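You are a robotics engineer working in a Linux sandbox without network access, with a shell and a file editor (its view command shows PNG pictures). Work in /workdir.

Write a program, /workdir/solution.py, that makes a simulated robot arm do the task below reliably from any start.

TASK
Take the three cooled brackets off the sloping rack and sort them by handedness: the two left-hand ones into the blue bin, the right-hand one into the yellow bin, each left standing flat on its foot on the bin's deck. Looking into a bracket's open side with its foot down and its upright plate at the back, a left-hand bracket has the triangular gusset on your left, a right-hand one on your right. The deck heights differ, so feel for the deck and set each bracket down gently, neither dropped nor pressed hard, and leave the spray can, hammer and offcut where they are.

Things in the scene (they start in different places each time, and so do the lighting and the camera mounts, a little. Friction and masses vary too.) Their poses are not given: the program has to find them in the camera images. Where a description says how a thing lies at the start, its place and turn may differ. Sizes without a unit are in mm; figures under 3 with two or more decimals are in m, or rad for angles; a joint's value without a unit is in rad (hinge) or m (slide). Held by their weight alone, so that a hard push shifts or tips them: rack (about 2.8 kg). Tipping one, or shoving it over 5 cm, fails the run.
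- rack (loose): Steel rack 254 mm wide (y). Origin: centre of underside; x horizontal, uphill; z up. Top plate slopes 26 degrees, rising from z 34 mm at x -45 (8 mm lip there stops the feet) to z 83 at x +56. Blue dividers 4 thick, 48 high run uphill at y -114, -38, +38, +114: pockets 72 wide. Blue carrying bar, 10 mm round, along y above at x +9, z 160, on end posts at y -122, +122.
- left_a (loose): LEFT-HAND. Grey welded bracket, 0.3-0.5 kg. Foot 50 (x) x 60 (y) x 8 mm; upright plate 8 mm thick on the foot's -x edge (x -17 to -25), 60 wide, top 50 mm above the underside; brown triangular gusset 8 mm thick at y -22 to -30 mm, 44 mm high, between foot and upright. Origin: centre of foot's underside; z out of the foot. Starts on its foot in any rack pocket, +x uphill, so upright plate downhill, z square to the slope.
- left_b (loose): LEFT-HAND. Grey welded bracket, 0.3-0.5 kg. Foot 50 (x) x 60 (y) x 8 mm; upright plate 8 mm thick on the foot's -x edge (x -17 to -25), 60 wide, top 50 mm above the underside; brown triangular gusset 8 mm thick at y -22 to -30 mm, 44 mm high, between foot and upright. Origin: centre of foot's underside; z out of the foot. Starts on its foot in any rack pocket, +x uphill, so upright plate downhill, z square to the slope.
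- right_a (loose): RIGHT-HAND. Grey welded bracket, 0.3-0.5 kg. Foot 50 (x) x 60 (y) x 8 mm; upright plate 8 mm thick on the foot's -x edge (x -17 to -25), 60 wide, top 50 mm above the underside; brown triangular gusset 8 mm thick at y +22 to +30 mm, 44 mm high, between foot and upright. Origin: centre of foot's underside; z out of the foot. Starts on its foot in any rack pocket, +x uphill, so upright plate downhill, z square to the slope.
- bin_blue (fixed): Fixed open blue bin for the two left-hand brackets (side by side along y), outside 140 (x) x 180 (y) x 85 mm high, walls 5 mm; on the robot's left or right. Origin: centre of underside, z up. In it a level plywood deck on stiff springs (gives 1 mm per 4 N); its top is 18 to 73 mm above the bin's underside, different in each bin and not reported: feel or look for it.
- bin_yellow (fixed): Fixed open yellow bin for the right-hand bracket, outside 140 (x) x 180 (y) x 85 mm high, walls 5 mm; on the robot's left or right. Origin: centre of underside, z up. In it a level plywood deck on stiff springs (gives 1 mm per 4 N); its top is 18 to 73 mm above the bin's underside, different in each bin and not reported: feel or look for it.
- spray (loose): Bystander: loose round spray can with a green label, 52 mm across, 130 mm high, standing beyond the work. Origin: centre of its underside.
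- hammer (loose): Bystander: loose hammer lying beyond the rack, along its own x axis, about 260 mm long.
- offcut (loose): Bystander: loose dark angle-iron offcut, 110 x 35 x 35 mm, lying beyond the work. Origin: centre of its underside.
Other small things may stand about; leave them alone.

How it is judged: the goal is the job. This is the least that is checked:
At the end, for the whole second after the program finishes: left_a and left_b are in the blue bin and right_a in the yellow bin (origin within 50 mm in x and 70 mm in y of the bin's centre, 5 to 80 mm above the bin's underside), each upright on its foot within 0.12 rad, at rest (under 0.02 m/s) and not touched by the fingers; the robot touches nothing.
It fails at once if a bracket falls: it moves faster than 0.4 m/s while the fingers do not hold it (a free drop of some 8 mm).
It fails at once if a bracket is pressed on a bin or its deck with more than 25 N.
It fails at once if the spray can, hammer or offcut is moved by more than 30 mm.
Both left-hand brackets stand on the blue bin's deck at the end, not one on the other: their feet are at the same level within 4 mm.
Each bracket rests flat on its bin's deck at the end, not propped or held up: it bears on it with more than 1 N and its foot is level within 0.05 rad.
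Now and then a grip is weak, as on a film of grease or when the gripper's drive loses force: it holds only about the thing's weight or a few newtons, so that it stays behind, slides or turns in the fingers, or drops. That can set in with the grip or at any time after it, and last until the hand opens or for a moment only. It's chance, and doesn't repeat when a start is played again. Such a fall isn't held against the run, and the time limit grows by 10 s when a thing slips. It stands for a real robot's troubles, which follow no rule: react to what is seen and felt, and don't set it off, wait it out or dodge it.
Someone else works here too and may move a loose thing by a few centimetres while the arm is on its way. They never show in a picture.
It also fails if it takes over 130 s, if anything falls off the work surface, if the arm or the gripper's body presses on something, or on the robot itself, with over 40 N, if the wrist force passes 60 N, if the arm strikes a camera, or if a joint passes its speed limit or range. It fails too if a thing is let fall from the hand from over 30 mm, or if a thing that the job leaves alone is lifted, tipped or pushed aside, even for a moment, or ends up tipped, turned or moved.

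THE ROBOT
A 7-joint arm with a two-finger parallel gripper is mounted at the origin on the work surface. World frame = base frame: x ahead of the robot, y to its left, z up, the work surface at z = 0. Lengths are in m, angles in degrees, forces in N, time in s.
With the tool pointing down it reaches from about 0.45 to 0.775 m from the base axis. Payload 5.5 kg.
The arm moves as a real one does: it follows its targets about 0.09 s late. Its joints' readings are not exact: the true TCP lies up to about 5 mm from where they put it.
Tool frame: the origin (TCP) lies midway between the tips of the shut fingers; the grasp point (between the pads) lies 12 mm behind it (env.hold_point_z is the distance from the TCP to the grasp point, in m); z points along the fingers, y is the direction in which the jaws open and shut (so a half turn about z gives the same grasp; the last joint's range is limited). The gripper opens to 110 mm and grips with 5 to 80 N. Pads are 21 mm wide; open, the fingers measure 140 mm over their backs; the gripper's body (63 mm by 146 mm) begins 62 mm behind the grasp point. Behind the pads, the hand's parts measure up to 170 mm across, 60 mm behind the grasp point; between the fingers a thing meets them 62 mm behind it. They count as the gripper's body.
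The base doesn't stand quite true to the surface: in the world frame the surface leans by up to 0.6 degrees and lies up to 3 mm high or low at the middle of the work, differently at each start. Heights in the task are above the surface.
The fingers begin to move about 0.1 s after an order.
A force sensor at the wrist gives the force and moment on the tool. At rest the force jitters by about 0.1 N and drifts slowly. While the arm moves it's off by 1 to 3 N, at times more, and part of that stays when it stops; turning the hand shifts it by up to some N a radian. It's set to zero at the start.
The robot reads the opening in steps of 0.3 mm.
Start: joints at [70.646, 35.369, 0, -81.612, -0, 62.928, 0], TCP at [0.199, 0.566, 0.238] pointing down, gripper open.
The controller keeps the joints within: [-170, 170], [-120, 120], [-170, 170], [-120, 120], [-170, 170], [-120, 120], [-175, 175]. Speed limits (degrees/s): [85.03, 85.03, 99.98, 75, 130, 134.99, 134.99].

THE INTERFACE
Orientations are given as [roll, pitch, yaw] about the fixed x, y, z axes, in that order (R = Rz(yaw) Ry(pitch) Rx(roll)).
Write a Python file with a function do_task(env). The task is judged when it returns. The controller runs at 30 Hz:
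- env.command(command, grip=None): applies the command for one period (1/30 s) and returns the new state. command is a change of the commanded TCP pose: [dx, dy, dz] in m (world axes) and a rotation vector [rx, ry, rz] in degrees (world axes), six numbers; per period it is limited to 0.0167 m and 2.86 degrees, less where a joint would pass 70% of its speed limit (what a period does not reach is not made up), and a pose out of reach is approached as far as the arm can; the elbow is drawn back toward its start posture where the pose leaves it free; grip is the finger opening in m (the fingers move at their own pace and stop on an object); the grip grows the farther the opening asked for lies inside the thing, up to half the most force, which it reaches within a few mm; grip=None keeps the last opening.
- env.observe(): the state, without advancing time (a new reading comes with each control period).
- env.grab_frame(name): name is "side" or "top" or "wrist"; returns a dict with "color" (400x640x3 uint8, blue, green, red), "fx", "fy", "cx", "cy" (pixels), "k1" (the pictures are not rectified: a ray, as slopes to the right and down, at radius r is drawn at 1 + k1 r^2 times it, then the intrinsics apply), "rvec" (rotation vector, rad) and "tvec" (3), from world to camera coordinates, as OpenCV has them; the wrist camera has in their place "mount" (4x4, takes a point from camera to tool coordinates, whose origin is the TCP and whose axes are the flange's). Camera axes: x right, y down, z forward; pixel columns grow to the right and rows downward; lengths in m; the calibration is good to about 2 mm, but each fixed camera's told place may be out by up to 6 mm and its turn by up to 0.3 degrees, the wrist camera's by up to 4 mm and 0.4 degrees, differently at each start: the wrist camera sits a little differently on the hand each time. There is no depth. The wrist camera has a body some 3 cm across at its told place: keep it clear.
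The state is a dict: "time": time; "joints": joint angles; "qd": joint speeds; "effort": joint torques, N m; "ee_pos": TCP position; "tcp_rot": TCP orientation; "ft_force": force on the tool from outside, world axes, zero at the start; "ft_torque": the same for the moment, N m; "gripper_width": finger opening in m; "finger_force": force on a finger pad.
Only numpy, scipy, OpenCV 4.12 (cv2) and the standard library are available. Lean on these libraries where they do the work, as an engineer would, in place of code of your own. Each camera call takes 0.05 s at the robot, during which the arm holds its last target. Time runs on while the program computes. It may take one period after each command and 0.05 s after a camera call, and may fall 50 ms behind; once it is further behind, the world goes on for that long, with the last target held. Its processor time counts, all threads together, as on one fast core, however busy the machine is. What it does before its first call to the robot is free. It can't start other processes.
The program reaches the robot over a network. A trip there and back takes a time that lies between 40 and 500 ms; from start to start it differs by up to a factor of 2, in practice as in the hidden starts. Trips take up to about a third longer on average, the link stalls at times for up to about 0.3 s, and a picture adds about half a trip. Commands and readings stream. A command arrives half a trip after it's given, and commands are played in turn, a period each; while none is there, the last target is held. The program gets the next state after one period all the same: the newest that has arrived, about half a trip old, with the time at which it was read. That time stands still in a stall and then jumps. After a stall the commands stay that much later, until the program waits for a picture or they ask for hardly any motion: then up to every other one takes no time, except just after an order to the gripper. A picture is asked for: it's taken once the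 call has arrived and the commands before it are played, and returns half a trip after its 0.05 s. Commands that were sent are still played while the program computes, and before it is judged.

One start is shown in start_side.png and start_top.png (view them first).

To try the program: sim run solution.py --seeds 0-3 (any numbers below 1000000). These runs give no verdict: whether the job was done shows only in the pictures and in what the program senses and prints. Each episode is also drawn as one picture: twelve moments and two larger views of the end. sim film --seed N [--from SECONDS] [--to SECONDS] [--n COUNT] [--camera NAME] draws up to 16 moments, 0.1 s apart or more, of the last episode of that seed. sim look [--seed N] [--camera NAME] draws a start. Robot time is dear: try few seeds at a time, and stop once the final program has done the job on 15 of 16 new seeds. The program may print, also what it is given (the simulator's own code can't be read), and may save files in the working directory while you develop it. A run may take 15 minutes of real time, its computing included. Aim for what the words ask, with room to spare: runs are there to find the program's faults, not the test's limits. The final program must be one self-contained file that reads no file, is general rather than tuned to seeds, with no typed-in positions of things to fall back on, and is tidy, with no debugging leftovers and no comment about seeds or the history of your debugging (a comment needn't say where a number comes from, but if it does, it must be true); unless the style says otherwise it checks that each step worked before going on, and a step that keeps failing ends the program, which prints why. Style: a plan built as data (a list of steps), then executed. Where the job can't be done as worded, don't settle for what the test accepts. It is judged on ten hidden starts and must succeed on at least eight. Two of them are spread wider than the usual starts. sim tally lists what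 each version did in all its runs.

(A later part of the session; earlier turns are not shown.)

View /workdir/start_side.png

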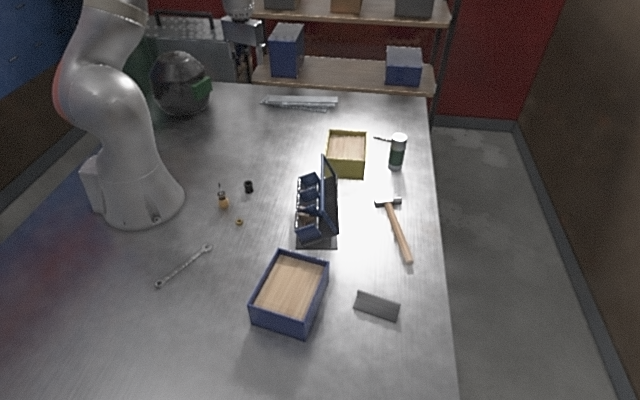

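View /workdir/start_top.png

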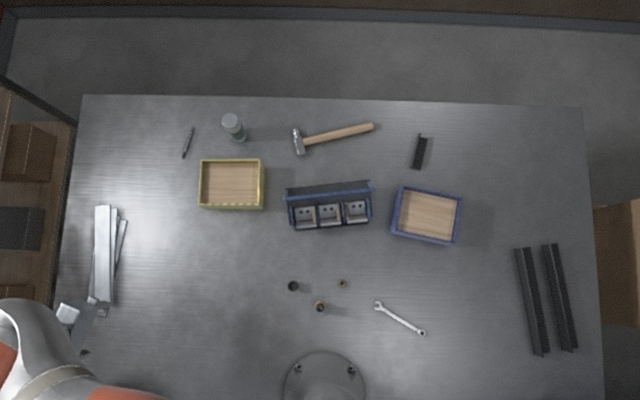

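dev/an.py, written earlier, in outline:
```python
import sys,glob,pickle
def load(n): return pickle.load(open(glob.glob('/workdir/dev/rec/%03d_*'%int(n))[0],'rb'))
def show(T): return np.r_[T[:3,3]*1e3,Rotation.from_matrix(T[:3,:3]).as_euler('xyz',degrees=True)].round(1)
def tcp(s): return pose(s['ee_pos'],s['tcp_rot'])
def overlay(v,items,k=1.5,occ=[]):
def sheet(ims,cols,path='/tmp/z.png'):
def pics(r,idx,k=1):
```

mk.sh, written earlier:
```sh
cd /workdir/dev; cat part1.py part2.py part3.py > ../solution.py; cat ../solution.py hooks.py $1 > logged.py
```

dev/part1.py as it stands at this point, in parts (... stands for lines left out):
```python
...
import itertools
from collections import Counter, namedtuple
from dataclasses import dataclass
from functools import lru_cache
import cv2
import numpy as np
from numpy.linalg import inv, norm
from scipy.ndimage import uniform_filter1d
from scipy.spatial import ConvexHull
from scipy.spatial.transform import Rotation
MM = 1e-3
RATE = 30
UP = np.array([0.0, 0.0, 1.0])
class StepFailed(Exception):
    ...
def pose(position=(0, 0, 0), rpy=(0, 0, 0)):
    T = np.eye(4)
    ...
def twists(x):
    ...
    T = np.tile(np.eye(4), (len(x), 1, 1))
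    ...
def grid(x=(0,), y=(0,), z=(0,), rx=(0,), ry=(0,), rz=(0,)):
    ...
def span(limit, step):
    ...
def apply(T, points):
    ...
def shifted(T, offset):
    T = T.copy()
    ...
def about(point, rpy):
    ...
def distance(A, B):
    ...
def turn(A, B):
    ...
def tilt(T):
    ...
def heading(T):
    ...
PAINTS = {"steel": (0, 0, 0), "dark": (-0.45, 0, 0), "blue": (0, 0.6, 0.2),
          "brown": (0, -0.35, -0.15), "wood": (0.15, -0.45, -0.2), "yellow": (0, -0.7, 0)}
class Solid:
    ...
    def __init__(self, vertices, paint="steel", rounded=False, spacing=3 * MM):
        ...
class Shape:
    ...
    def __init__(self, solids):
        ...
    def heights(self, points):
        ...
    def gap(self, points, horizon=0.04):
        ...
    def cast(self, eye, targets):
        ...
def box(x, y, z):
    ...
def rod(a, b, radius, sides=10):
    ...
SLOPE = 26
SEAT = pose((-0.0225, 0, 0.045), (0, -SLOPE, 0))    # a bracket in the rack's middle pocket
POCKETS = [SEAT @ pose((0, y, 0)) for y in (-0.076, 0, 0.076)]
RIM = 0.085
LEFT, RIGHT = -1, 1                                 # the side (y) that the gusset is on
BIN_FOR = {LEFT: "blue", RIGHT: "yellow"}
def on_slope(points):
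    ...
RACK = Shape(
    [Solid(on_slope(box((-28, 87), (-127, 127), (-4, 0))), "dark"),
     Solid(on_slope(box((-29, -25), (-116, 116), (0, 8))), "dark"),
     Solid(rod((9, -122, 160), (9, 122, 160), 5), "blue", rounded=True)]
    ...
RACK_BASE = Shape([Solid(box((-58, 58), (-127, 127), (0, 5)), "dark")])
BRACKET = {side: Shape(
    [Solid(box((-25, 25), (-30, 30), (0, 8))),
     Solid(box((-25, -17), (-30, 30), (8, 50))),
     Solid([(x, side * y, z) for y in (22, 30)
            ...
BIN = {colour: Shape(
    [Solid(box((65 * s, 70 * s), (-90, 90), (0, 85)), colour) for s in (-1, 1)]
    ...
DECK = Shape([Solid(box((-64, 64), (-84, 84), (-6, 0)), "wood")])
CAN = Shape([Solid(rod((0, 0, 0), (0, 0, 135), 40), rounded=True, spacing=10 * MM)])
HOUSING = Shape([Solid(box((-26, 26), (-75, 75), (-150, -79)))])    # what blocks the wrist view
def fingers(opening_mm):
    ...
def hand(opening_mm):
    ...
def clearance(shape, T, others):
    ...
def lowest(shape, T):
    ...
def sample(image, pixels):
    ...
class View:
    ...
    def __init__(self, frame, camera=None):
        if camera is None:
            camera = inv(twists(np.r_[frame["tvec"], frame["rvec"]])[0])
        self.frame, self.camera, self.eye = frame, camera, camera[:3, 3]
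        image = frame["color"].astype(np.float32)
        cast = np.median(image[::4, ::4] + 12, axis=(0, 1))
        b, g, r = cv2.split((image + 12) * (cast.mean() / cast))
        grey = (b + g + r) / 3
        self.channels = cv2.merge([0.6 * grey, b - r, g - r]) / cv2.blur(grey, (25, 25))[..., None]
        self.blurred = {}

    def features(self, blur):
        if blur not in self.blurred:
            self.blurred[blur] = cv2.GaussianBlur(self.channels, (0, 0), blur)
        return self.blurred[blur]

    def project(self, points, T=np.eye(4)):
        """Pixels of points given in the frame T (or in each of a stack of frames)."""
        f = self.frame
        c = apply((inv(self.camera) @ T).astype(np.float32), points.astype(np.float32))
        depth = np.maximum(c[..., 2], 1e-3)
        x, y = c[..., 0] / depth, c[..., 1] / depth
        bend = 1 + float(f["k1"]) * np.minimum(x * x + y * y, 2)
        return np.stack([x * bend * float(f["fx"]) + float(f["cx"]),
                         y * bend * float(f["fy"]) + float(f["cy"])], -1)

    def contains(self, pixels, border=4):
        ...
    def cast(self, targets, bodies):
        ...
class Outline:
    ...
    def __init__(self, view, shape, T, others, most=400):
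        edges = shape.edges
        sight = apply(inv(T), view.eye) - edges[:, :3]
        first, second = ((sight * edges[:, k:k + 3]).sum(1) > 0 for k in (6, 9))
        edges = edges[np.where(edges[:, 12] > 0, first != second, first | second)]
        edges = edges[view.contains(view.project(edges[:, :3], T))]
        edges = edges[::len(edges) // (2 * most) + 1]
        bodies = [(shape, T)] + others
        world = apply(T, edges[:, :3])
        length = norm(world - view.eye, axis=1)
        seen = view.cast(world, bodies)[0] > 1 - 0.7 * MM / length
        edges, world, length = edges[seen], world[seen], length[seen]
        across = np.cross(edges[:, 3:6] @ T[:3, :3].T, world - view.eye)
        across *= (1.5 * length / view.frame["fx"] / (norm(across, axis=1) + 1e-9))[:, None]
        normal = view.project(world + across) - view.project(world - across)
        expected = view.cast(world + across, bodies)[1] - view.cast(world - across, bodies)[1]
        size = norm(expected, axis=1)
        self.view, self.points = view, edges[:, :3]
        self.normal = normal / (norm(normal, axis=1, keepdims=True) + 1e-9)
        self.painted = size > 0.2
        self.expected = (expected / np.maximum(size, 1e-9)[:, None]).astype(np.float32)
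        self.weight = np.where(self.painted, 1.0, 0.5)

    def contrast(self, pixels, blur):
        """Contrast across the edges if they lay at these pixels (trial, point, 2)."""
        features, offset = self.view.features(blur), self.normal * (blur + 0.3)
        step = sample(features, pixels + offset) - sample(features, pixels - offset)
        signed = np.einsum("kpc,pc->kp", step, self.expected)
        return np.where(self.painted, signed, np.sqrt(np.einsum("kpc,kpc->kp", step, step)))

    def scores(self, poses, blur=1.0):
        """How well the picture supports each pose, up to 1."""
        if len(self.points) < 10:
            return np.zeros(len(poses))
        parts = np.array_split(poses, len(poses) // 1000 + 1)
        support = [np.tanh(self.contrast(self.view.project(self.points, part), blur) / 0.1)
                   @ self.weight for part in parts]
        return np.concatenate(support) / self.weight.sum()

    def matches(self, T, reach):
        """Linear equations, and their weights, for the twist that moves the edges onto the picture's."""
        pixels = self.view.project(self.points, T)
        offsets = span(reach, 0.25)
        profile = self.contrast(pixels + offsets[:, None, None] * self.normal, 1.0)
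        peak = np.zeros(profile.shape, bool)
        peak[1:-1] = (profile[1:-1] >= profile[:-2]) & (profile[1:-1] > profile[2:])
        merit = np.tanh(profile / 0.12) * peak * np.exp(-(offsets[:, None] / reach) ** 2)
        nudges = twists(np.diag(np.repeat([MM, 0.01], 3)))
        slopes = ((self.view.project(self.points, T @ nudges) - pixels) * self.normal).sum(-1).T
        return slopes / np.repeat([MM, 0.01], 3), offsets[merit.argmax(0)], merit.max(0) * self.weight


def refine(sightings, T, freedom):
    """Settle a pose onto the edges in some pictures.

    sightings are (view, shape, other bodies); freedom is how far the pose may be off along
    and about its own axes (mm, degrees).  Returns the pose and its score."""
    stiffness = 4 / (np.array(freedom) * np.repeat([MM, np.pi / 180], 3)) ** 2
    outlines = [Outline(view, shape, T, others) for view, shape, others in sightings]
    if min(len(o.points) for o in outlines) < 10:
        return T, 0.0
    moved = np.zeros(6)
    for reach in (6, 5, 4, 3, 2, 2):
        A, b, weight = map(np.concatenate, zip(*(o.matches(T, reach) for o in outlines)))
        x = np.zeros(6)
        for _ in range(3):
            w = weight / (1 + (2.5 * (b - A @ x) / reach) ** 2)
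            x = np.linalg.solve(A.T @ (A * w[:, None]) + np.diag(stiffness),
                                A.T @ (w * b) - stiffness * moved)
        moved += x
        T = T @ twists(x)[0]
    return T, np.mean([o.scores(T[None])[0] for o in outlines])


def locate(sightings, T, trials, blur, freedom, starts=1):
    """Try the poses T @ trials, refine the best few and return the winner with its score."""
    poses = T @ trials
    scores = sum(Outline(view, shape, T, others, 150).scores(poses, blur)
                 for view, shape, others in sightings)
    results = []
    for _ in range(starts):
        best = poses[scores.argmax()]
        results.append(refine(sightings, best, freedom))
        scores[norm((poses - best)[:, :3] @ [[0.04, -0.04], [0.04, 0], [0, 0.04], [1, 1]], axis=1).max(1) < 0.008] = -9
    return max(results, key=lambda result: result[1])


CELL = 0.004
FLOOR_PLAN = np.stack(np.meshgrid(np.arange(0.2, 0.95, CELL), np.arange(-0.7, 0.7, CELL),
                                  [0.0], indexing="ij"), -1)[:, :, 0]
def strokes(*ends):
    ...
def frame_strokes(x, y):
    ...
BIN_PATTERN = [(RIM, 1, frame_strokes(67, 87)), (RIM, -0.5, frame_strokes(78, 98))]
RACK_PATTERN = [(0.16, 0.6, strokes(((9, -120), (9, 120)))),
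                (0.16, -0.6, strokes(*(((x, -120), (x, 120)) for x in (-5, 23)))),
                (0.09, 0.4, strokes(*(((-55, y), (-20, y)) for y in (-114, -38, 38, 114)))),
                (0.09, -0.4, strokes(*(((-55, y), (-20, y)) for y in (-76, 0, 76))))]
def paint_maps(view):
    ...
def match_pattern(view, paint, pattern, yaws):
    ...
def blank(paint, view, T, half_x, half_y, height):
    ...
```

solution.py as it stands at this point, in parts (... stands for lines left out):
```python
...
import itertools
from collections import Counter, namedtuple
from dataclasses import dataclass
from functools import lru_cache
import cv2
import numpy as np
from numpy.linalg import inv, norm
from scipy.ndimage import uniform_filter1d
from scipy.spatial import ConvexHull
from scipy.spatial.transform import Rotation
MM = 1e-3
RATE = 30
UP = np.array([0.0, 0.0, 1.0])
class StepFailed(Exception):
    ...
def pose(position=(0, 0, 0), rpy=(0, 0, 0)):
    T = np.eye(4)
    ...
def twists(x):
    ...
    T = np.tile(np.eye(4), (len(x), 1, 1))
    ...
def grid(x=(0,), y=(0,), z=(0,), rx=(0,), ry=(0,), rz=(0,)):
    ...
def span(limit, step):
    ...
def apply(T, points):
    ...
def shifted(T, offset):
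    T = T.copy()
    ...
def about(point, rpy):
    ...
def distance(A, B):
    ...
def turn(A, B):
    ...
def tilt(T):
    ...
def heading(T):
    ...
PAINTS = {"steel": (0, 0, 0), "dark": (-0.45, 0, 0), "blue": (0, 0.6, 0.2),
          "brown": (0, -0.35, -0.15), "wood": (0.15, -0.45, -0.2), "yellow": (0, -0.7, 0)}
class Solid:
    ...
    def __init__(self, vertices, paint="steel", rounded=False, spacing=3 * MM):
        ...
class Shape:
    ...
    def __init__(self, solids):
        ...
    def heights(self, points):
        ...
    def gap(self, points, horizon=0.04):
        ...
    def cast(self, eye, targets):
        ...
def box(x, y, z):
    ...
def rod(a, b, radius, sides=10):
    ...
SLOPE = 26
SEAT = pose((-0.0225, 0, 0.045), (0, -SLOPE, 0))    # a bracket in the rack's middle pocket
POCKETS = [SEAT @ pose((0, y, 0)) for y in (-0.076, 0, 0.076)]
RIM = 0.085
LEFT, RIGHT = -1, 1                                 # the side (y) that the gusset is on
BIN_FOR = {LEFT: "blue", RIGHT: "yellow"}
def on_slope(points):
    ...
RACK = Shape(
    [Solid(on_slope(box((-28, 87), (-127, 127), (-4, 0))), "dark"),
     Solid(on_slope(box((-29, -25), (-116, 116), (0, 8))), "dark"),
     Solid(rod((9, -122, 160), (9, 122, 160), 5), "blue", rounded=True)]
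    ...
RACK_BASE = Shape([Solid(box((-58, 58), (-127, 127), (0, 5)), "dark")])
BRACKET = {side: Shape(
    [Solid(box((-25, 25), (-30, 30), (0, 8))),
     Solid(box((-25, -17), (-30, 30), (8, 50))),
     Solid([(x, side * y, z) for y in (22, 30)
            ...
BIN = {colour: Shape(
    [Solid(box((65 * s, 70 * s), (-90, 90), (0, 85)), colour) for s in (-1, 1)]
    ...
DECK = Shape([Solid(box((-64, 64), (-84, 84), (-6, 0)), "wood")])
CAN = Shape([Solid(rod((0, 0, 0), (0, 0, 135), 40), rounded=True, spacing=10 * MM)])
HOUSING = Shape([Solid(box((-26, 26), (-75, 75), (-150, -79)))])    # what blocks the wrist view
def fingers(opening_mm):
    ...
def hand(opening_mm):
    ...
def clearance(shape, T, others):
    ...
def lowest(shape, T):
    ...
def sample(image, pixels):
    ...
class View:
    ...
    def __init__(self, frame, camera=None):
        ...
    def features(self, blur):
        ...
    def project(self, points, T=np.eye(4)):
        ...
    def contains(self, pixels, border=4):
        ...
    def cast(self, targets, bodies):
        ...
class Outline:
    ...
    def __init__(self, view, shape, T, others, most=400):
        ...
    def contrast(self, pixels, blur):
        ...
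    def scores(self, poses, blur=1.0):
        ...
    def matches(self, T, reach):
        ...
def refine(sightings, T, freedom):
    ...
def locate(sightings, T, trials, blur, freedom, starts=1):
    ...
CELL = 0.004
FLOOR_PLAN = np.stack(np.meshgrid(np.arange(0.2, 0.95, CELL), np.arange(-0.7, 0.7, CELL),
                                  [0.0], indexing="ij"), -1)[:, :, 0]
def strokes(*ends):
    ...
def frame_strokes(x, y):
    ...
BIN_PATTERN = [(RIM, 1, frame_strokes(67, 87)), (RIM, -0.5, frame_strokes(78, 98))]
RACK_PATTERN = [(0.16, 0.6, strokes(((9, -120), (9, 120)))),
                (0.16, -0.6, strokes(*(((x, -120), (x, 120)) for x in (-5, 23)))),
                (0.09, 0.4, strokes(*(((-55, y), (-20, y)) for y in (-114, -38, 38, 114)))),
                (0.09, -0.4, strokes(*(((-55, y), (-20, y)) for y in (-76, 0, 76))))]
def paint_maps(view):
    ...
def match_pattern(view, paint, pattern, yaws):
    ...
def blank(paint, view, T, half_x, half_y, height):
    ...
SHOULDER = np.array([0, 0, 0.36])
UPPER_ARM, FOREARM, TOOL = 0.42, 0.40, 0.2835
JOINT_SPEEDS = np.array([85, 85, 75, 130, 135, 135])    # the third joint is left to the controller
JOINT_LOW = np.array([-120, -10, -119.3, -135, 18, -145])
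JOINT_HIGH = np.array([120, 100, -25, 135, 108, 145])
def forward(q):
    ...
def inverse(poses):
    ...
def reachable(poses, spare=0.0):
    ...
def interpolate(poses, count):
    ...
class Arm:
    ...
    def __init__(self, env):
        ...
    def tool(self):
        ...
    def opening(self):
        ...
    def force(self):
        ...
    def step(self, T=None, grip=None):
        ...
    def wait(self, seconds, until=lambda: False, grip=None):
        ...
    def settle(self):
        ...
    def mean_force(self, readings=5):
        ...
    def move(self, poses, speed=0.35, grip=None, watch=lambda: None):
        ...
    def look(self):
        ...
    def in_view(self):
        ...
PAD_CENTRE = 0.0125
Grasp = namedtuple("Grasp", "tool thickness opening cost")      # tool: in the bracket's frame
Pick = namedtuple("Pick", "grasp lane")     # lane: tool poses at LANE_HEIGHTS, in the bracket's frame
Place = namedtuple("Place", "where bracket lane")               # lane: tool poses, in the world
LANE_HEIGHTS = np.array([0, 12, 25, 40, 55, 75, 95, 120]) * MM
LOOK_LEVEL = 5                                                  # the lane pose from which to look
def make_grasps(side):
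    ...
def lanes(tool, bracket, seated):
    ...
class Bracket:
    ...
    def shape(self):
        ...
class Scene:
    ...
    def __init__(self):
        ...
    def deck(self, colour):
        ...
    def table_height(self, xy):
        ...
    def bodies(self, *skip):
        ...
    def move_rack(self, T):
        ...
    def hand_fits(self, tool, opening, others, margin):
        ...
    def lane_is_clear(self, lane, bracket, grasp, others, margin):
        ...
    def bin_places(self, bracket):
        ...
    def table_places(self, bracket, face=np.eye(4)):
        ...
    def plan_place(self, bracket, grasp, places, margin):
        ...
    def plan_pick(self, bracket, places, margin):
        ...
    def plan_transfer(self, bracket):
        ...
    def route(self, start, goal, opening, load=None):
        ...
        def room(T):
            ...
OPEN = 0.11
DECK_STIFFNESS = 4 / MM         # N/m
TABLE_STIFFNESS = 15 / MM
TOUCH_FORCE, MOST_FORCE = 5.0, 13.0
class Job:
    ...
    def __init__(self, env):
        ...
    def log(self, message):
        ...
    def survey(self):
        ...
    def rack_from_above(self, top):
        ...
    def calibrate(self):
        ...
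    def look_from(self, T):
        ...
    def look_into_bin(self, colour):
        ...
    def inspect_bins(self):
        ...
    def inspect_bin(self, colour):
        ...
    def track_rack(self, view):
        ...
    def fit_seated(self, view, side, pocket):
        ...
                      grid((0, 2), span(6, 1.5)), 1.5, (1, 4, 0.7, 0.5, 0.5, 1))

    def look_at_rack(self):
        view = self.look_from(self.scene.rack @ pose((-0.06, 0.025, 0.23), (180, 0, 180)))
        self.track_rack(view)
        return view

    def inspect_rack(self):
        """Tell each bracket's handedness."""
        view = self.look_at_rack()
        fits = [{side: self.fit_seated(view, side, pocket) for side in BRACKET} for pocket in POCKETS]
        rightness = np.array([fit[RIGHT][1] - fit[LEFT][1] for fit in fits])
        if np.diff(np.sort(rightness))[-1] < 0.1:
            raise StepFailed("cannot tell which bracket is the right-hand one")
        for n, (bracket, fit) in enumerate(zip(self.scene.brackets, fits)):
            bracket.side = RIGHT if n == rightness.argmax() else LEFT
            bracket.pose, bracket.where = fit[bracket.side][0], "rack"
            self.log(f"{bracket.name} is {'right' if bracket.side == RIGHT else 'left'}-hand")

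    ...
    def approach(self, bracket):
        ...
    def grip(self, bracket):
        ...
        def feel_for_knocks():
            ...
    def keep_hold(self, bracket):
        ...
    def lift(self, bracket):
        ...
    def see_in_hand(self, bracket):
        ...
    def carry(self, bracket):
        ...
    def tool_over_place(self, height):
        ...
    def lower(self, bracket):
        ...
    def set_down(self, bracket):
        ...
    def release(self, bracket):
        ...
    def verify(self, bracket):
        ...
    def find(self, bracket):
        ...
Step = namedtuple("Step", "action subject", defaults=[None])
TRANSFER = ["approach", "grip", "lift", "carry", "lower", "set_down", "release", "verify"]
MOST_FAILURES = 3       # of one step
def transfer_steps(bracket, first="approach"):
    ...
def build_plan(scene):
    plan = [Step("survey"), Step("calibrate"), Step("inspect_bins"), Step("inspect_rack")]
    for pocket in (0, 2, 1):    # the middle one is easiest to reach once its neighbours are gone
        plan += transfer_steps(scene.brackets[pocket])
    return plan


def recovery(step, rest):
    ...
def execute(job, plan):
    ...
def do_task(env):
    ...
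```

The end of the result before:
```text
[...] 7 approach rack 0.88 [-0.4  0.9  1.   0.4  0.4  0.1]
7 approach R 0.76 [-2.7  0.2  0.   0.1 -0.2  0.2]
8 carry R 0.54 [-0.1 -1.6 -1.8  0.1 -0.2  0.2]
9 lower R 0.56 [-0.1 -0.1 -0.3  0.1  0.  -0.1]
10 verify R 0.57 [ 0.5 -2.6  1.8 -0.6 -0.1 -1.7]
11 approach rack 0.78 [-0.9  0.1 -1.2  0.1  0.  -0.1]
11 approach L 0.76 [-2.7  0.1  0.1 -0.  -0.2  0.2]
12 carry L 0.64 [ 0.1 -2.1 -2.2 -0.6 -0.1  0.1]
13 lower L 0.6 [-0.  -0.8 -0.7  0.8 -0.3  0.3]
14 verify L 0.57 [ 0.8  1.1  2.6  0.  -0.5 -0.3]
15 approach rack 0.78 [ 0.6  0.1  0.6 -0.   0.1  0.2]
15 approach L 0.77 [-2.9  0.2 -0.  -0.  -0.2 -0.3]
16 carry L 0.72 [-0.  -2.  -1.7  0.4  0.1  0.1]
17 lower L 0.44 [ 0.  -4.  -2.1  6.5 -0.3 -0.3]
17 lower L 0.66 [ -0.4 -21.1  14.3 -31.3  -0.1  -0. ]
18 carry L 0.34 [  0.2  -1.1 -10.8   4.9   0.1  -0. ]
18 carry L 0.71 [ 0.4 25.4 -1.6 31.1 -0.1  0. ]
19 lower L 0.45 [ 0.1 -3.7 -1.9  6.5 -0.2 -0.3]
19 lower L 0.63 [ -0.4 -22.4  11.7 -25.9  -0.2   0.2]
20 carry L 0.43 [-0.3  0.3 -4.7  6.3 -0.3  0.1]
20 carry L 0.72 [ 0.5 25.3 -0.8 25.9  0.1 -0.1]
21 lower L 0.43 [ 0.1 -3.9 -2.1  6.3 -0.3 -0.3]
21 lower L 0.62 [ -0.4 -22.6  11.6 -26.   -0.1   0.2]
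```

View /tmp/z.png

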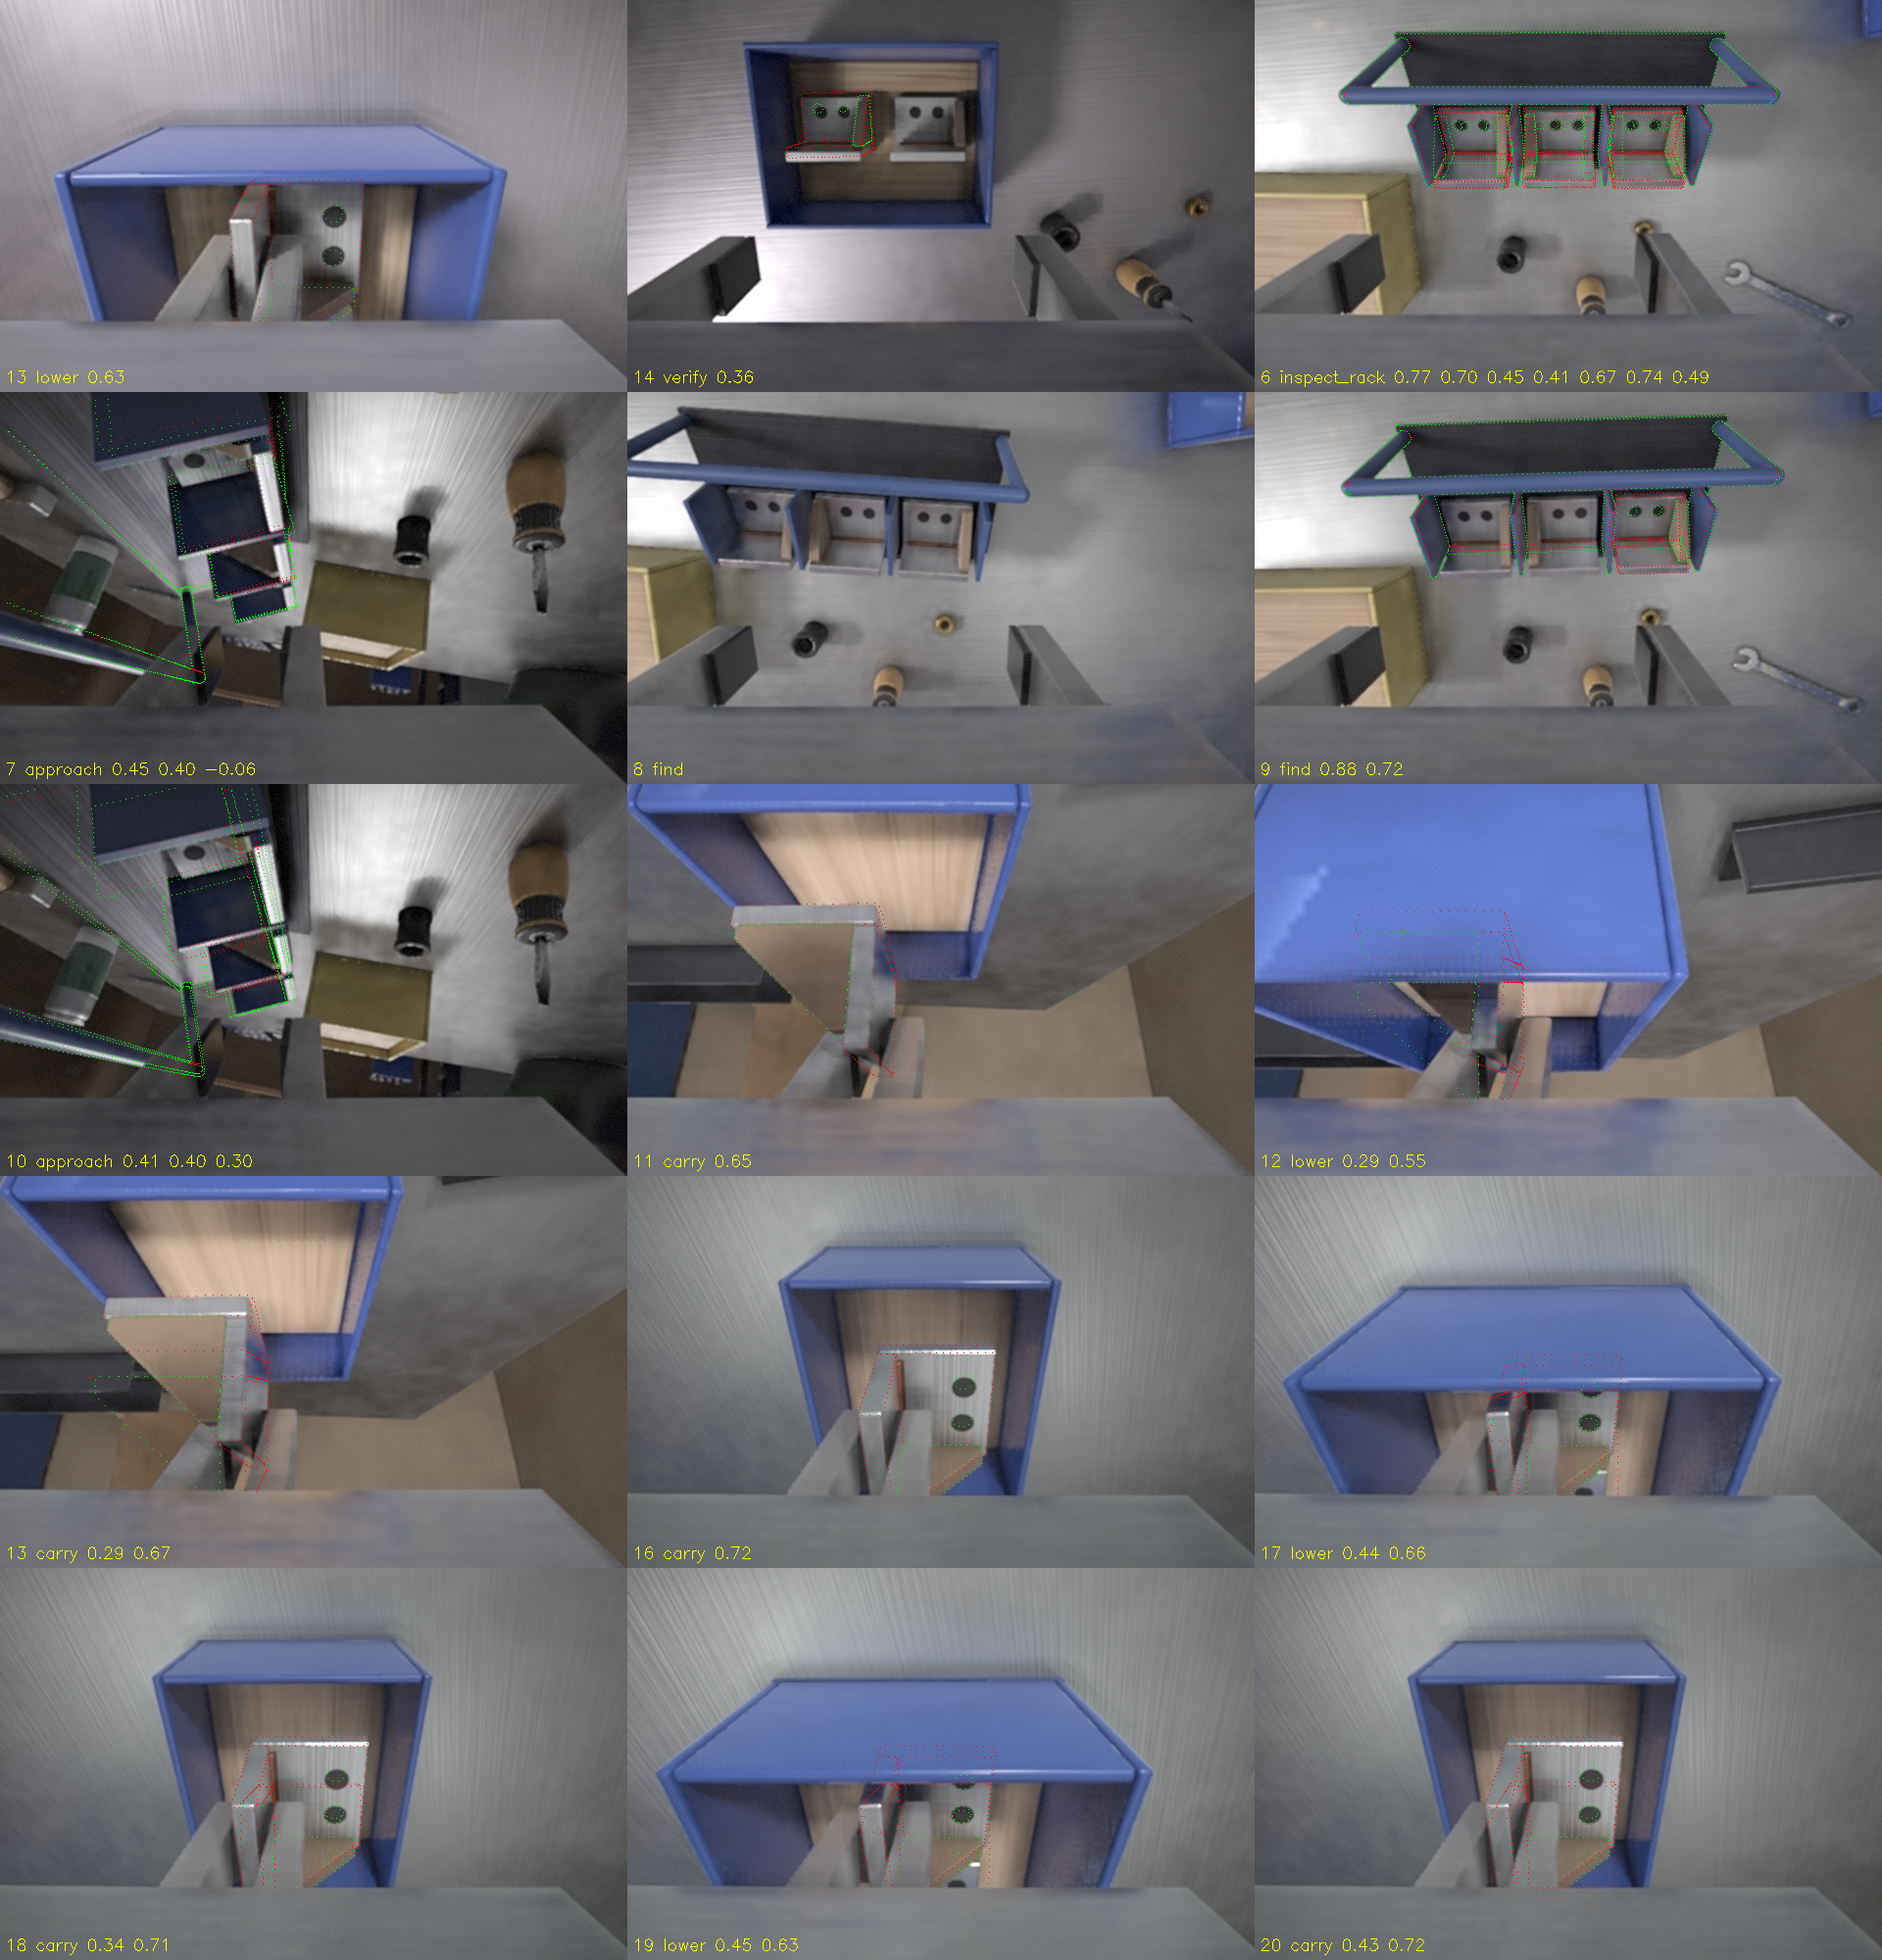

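```bash
cd /workdir/dev && python3 - <<'E'
s=open('part1.py').read()
old=s[s.index("    def contrast(self, pixels, blur):"):s.index("def refine(")]
new='''    def contrast(self, pixels, blur):
        """Contrast across the edges if they lay at these pixels (trial, point, 2): of any
        kind, less that along them, and of the kind that the paints would give."""
        dx, dy = (sample(gradient, pixels) for gradient in self.view.gradients(blur))
        nx, ny = self.normal[:, :1], self.normal[:, 1:]
        across, along = dx * nx + dy * ny, dy * nx - dx * ny
        plain = (np.sqrt(np.einsum("kpc,kpc->kp", across, across))
                 - np.sqrt(np.einsum("kpc,kpc->kp", along, along)))
        return plain, np.where(self.painted, np.einsum("kpc,pc->kp", across, self.expected), plain)

    def scores(self, poses, blur=1.0):
        """How well the picture supports each pose, up to 1."""
        if len(self.points) < 10:
            return np.zeros(len(poses))
        support = [sum(np.tanh(c / 0.07) for c in self.contrast(self.view.project(self.points, part), blur))
                   @ self.weight for part in np.array_split(poses, len(poses) // 500 + 1)]
        return np.concatenate(support) / (2 * self.weight.sum())

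    def matches(self, T, reach):
        """Linear equations, and their weights, for the twist that moves the edges onto the picture's."""
        pixels = self.view.project(self.points, T)
        offsets = span(reach, reach / 12)
        plain, painted = self.contrast(pixels + offsets[:, None, None] * self.normal, 1.0)
        profile = plain + painted
        peak = np.zeros(profile.shape, bool)
        peak[1:-1] = (profile[1:-1] >= profile[:-2]) & (profile[1:-1] > profile[2:])
        merit = (np.tanh(plain / 0.1) + np.tanh(painted / 0.1)) * peak * np.exp(-(offsets[:, None] / reach) ** 2)
        sizes = np.repeat([MM, 0.01], 3)
        moves = self.view.project(self.points, T @ twists(np.diag(sizes))) - pixels
        return (moves * self.normal).sum(-1).T / sizes, offsets[merit.argmax(0)], merit.max(0) * self.weight / 2


'''
s=s.replace(old,new)
old=s[s.index("        self.blurred = {}"):s.index("    def project(")]
s=s.replace(old,'''        self.slopes = {}

    def features(self, blur):
        return cv2.GaussianBlur(self.channels, (0, 0), blur)

    def gradients(self, blur):
        """The features' slopes to the right and down, scaled so that a sharp step gives its height."""
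        if blur not in self.slopes:
            smooth = self.features(blur)
            self.slopes[blur] = [cv2.Sobel(smooth, -1, *axis, scale=(blur + 0.3) / 4) for axis in ((1, 0), (0, 1))]
        return self.slopes[blur]

''')
s=s.replace("self.weight = np.where(self.painted, 1.0, 0.5)","self.weight = np.where(self.painted, 1.0, 0.7)")
s=s.replace("for reach in (6, 5, 4, 3, 2, 2):","for reach in (7, 6, 5, 4, 3, 2, 2):")
s=s.replace('''        scores[norm((poses - best)[:, :3] @ [[0.04, -0.04], [0.04, 0], [0, 0.04], [1, 1]], axis=1).max(1) < 0.008] = -9
''','''        scores[norm(corners - corners[scores.argmax()], axis=2).max(1) < 2 * blur * MM] = -np.inf
''').replace('''    results = []
    for _ in range(starts):
        best = poses[scores.argmax()]
        results.append(refine(sightings, best, freedom))
''','''    corners = apply(poses, np.array([sightings[0][1].low, sightings[0][1].high]))
    results = []
    for _ in range(starts):
        results.append(refine(sightings, poses[scores.argmax()], freedom))
''')
open('part1.py','w').write(s)
E
sh mk.sh; cat > b1.py <<'E'
from an import *
import time
def scene_at(r,i,before=True):
    c=[s for n,k,s in r['scenes'] if k<=i][-1]; sc=SC
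    sc.rack=c['rack']; sc.bins=dict(c['bins']); sc.decks=dict(c['decks']); sc.free_spots=c['spots']
    for b,(s,p,w) in zip(sc.brackets,c['br']): b.side,b.pose,b.where=s,p,w
    n,f,s,m=r['frames'][i]; T=tcp(s)
    return sc,View(f,T@c['mount']@f['mount']),[(HOUSING,T),(fingers(round(s['gripper_width']*1e3)),T)],T
SC=Scene()
if __name__=='__main__':
  for n in map(int,sys.argv[1:]):
    r=load(n); seen=set()
    for i,c,nm,T0,T,s,m in r['fits']:
        if (i,nm) in seen or nm in('fingers','deck','blue','yellow'): continue
        seen.add((i,nm)); sc,v,H,tool=scene_at(r,i); t=time.process_time()
        if nm=='rack':
            o=H+[(b.shape,b.pose) for b in sc.brackets if b.where=='rack']
            a=locate([(v,RACK,o)],T0,grid(span(9,3),span(9,3),span(4,4),rz=span(3,1.5)),2.5,(20,20,5,.4,.4,5),2)
            off=T0@pose((.022,-.022,0),(0,0,4))
            b=locate([(v,RACK,H)],off,grid(span(56,4),span(56,4),rz=span(15,3)),4.0,(20,20,5,.4,.4,5),4)
            print(n,i,m,nm,'%.2f -> %.2f'%(s,a[1]),show(inv(T0)@a[0]),'wide %.2f'%b[1],show(inv(T0)@b[0]),'%.1fs'%(time.process_time()-t))
            if m in('inspect_rack','find'):
                for p in POCKETS:
                    f=[locate([(v,BRACKET[g],H+[(RACK,a[0])])],a[0]@p,grid(y=span(6,1.5)),1.5,(1,4,.7,.5,.5,1)) for g in(-1,1)]
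                    print('      ',[round(float(x[1]),2) for x in f],show(inv(a[0]@p)@max(f,key=lambda x:x[1])[0]))
        elif m in('carry','lower','verify'):
            o=H+[b for b in sc.bodies() if not(b[0] is SH[nm] and distance(b[1],T0)<.02)]
            if m=='verify': a=locate([(v,SH[nm],o)],T0,grid(span(8,2),span(8,2),rz=span(6,3)),1.5,(5,5,3,1,1,5),2); b=locate([(v,SH[nm],o)],T0@pose(rpy=(0,0,90)),grid(span(8,2),span(8,2),rz=span(6,3)),1.5,(5,5,3,1,1,5),2)
            else:
                held=inv(tool@pose(-PAD_CENTRE*UP))@T0
                a=locate([(v,SH[nm],o)],T0,inv(held)@grid(x=span(6,2),z=span(8,2),ry=span(4,4))@held,2.0,(1,5,5,5,1,1))
                b=locate([(v,SH[nm],o)],T0,inv(held)@grid(x=span(21,3),z=np.arange(-6,30,3),ry=span(70,5))@held,3.0,(1,5,5,5,1,1),4)
            print(n,i,m,nm,'%.2f -> %.2f'%(s,a[1]),show(inv(T0)@a[0]),'alt %.2f'%b[1],show(inv(T0)@b[0]),len(Outline(v,SH[nm],T0,o).points))
E
export OMP_NUM_THREADS=1 OPENBLAS_NUM_THREADS=1; for n in 0 2 4 5; do python3 b1.py $n > /tmp/o$n & done; wait; cat /tmp/o[0245]
```

```text
0 6 inspect_rack rack 0.73 -> 0.71 [-7.   1.5  1.5  0.3  0.3  1.2] wide 0.72 [-7.1  1.5  1.4  0.3  0.3  1.2] 0.9s
       [0.6, 0.37] [ 0.4  0.7 -0.3 -0.1  0.1  0.1]
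       [0.35, 0.71] [ 0.5 -1.  -0.  -0.1  0.1  0.1]
       [0.72, 0.39] [ 0.3  1.2 -0.1  0.   0.1 -0. ]
0 7 approach rack 0.66 -> 0.76 [ 0.4 -1.6  1.3  0.3  0.2 -0.3] wide 0.60 [ 0.3 -1.6  1.3  0.3  0.2 -0.3] 0.7s
0 8 carry L 0.63 -> 0.63 [-0.3 -1.9 -1.3  0.3  0.3 -0.1] alt 0.64 [-0.3 -2.  -1.5  0.3  0.2 -0. ] 200
0 9 lower L 0.65 -> 0.62 [-0.2  0.1  0.2 -0.2  0.2 -0.1] alt 0.63 [-0.1 -0.   0.1 -0.2  0.2 -0. ] 201
0 10 verify L 0.53 -> 0.60 [ 0.3  2.8  0.1 -0.2  0.3  0.7] alt 0.33 [-4.8  0.2 -2.  -0.1  0.  91.2] 288
0 11 approach rack 0.81 -> 0.83 [-1.5  0.  -0.4  0.   0.2  0.1] wide 0.70 [-1.5 -0.4 -0.3 -0.1  0.2  0.1] 0.5s
0 12 carry L 0.67 -> 0.70 [ 0.  -0.9 -2.5  0.8 -0.   0. ] alt 0.70 [ 0.  -1.  -2.6  0.8  0.1  0. ] 186
0 13 lower L 0.68 -> 0.61 [ 0.2  0.6  1.   0.1 -0.3  0. ] alt 0.61 [ 0.1  1.4  2.1  1.5  0.1 -0.1] 185
0 14 verify L 0.50 -> 0.61 [ 0.3  1.4 -0.2 -0.5  0.2 -0.8] alt 0.36 [-5.  -2.7 -0.8 -0.1  0.1 90.4] 247
0 15 approach rack 0.67 -> 0.73 [0.4 0.2 0.2 0.1 0.1 0.4] wide 0.66 [0.5 0.1 0.2 0.  0.1 0.3] 0.6s
0 16 carry R 0.58 -> 0.64 [-0.2 -1.8 -2.4 -0.3  0.1 -0.1] alt 0.64 [-0.2 -1.8 -2.4 -0.3  0.1 -0.1] 221
0 17 lower R 0.52 -> 0.55 [ 0.1  0.2  0.1  0.2 -0.1 -0.2] alt 0.54 [ 0.1  0.2  0.   0.2 -0.1 -0.2] 219
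0 18 verify R 0.58 -> 0.69 [-0.1  1.7 -0.3  0.4  0.4 -0.5] alt 0.39 [-3.6 -2.8 -0.7  0.1 -0.1 85.5] 288
2 6 inspect_rack rack 0.77 -> 0.76 [-1.1  4.5 -0.2  0.3  0.1  0. ] wide 0.76 [-1.1  4.5 -0.3  0.3  0.1  0. ] 0.8s
       [0.66, 0.41] [ 0.2  0.3 -0.2 -0.   0.1 -0.3]
       [0.39, 0.69] [ 0.5  0.6 -0.  -0.   0.1  0.1]
       [0.73, 0.4] [ 0.  -0.1 -0.1  0.   0.1  0.1]
2 7 approach rack 0.45 -> 0.60 [ 1.2 -2.   2.4 -0.1 -0.  -0. ] wide 0.41 [14.7 18.5  0.5  0.5  0.1 -0.1] 0.6s
2 9 find rack 0.88 -> 0.89 [2.1 2.2 0.2 0.  0.  1.6] wide 0.77 [2.  2.1 0.1 0.  0.1 1.6] 0.8s
       [0.69, 0.51] [ 0.4  0.4 -0.2 -0.   0.1 -0.2]
       [0.44, 0.74] [ 0.6  0.7 -0.1 -0.   0.1  0.1]
       [0.73, 0.42] [ 0.5 -0.  -0.2 -0.1  0.1 -0.2]
2 10 approach rack 0.41 -> 0.61 [ 1.4 -1.7  2.5 -0.3 -0.  -0. ] wide 0.42 [15.  20.9  0.7  0.1  0.1 -0.2] 0.6s
2 11 carry L 0.65 -> 0.48 [ 0.1 -1.4 -2.8 -1.3 -0.4 -0.5] alt 0.54 [-0.3 -0.7  1.5  6.6 -0.8 -0.7] 232
2 12 lower L 0.29 -> 0.23 [ 0.1  3.3  1.2  2.7  0.4 -0.2] alt 0.32 [ 0.   2.1  1.8  3.3  0.1 -0.4] 91
2 13 carry L 0.29 -> 0.16 [-0.  -5.9  3.8 -0.8 -0.3  0.2] alt 0.54 [-0.1  4.2 -7.1 23.3 -0.2 -0.4] 185
2 14 lower L 0.24 -> 0.22 [ 0.1  2.4  3.1  3.1 -0.1  0. ] alt 0.31 [ -0.1  -8.3  -4.9 -10.7  -0.2   0.2] 89
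2 15 carry L 0.36 -> 0.19 [-0.3 -7.3  8.7 -1.9  0.   0.4] alt 0.55 [  0.4   4.8 -10.4  17.8   0.2  -0.5] 186
2 16 lower L 0.27 -> 0.23 [ 0.1  2.   3.4  2.3 -0.2  0.1] alt 0.38 [ -0.1  -8.1  -5.2 -11.1  -0.1   0.1] 92
4 6 inspect_rack rack 0.52 -> 0.62 [-0.9  6.3  0.9  0.1  0.1  0.1] wide 0.62 [-0.8  6.3  0.8  0.1  0.1  0.1] 0.9s
       [0.65, 0.47] [ 0.  -2.4  0.1 -0.  -0.   0. ]
       [0.44, 0.74] [-0.5  2.   0.2 -0.  -0.   0. ]
       [0.68, 0.37] [-0.6  1.7  0.2 -0.1  0.  -0.2]
4 7 approach rack 0.74 -> 0.83 [ 0.4 -1.3  1.3 -0.   0.2 -0. ] wide 0.67 [-0.4 -1.   1.5 -0.   0.4  0.2] 0.8s
4 8 carry L 0.63 -> 0.62 [ 0.1 -1.3 -2.3  0.4 -0.4  0.4] alt 0.61 [ 0.1 -1.3 -2.3  0.4 -0.4  0.3] 188
4 9 lower L 0.61 -> 0.49 [ 0.1 -1.1 -0.5 -1.9 -0.2  0.4] alt 0.50 [ 0.3  2.6  4.6  1.1  0.2 -0.5] 187
4 10 verify L 0.49 -> 0.65 [-1.   2.3  0.1 -0.   0.1  0.2] alt 0.31 [ 6.7  7.3  1.4 -0.1  0.2 89.4] 220
4 11 approach rack 0.78 -> 0.83 [-1.2 -0.1 -0.4 -0.2  0.2 -0.1] wide 0.69 [-1.6 -0.1  0.1 -0.2  0.2 -0.2] 0.5s
4 12 carry L 0.61 -> 0.63 [ 0.1 -0.2 -1.5 -0.3  0.3 -0.1] alt 0.64 [ 0.1 -0.2 -1.5 -0.3  0.2 -0.1] 185
4 13 lower L 0.63 -> 0.47 [ 0.3 -0.4  1.1  3.5  0.1  0.4] alt 0.46 [ 0.3 -0.5  0.9  3.5 -0.   0.4] 142
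4 14 verify L 0.36 -> 0.41 [ 1.3  1.4  0.8 -0.  -0.7 -1.9] alt 0.45 [ 0.9  2.  -0.4 -0.3 -0.2 84.2] 287
4 16 find rack 0.52 -> 0.68 [ 0.   1.5 -0.4  0.2 -0.3  0.2] wide 0.65 [-0.   1.5 -0.4  0.2 -0.2  0.2] 0.8s
       [0.22, 0.28] [-0.2  1.8  0.1 -0.1 -0.   0.1]
       [0.45, 0.77] [ 0.  2. -0. -0.  0. -0.]
       [0.19, 0.15] [-0.5 -2.4  0.1  0.   0.  -0. ]
4 18 find rack 0.54 -> 0.68 [-0.2  0.4  0.4  0.2 -0.2  0.6] wide 0.66 [-0.5  0.3  0.5  0.2 -0.2  0.5] 1.0s
       [0.23, 0.3] [-0.5  2.1  0.2 -0.1 -0.  -0.1]
       [0.44, 0.75] [-0.2  2.1  0.1  0.  -0.  -0.1]
       [0.19, 0.16] [-0.1 -3.   0.   0.   0.  -0. ]
4 20 find rack 0.55 -> 0.69 [-0.   0.1 -0.1  0.1 -0.   0.2] wide 0.68 [ 0.4 -0.1 -0.6  0.  -0.1 -0. ] 0.9s
       [0.24, 0.32] [-0.4  2.3  0.1 -0.   0.  -0.1]
       [0.49, 0.79] [-0.1  2.   0.  -0.1  0.  -0.1]
       [0.18, 0.16] [-0.6 -2.9  0.2  0.1 -0.   0. ]
5 6 inspect_rack rack 0.75 -> 0.75 [-9.7  2.9 -0.3  0.   0.2  1.8] wide 0.75 [-9.7  2.9 -0.3 -0.   0.2  1.8] 0.9s
       [0.33, 0.69] [ 0.1  2.8 -0.2 -0.   0.1 -0.3]
       [0.69, 0.31] [ 0.4  1.6 -0.2 -0.   0.1 -0. ]
       [0.73, 0.41] [ 0.7  1.7 -0.2 -0.1  0.1  0. ]
5 7 approach rack 0.88 -> 0.91 [-0.5  0.9  1.   0.4  0.5  0. ] wide 0.73 [ 0.5  0.2  0.2  0.3  0.5 -0.2] 0.8s
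5 8 carry R 0.54 -> 0.60 [ 0.1 -1.4 -1.4 -0.2 -0.2  0.1] alt 0.60 [ 0.  -1.4 -1.4 -0.3 -0.2  0.2] 224
5 9 lower R 0.56 -> 0.61 [ 0.2  0.3  0.1  0.1 -0.3  0.3] alt 0.61 [ 0.2  0.3  0.1  0.1 -0.3  0.3] 224
5 10 verify R 0.57 -> 0.69 [ 0.9  0.1  0.1  0.1  0.2 -0.2] alt 0.38 [-4.1 -8.9  0.1 -0.   0.9 89.4] 264
5 11 approach rack 0.78 -> 0.84 [-0.6  0.1 -1.4  0.2  0.  -0.1] wide 0.69 [ 0.1 -0.1 -2.   0.2  0.1 -0. ] 0.5s
5 12 carry L 0.64 -> 0.61 [ 0.1 -1.8 -1.9 -0.5 -0.   0. ] alt 0.61 [ 0.1 -1.5 -1.4  0.6 -0.1  0. ] 186
5 13 lower L 0.60 -> 0.56 [ 0.1 -0.5 -0.2  0.8 -0.2  0.2] alt 0.56 [ 0.1 -0.6 -0.4  0.7 -0.3  0.3] 185
5 14 verify L 0.57 -> 0.65 [ 0.3  0.   0.2 -0.   0.1 -0.3] alt 0.33 [ 3.3  4.9  0.8 -0.   0.  89.5] 264
5 15 approach rack 0.78 -> 0.81 [ 0.6  0.1  0.5 -0.   0.1  0.2] wide 0.70 [ 0.6  0.2  0.6 -0.   0.1  0.2] 0.5s
5 16 carry L 0.72 -> 0.69 [ 0.1 -1.6 -1.4  0.5  0.1  0.1] alt 0.70 [ 0.1 -1.6 -1.5  0.5  0.1  0.1] 186
5 17 lower L 0.44 -> 0.63 [ 0.1  0.   0.1 -0.  -0.1  0. ] alt 0.65 [ 0.2 -0.3 -0.2 -0.  -0.2  0. ] 99
5 18 carry L 0.34 -> 0.27 [-0.  -8.9  2.5 -3.7  0.1  0.1] alt 0.55 [  1.   24.  -17.4   4.7   0.3   0. ] 137
5 19 lower L 0.45 -> 0.63 [ 0.2 -0.1 -0.1  0.2 -0.2 -0. ] alt 0.66 [ 0.2 -0.2 -0.3  0.1 -0.3  0.1] 99
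5 20 carry L 0.43 -> 0.16 [-0.2 -0.5 -7.1  7.5 -0.4  0.1] alt 0.68 [ 0.5 25.7  0.  26.3  0.1 -0.1] 135
5 21 lower L 0.43 -> 0.65 [ 0.2 -0.2 -0.   0.1 -0.2 -0. ] alt 0.66 [ 0.2 -0.4 -0.3  0.1 -0.3  0.1] 99
```

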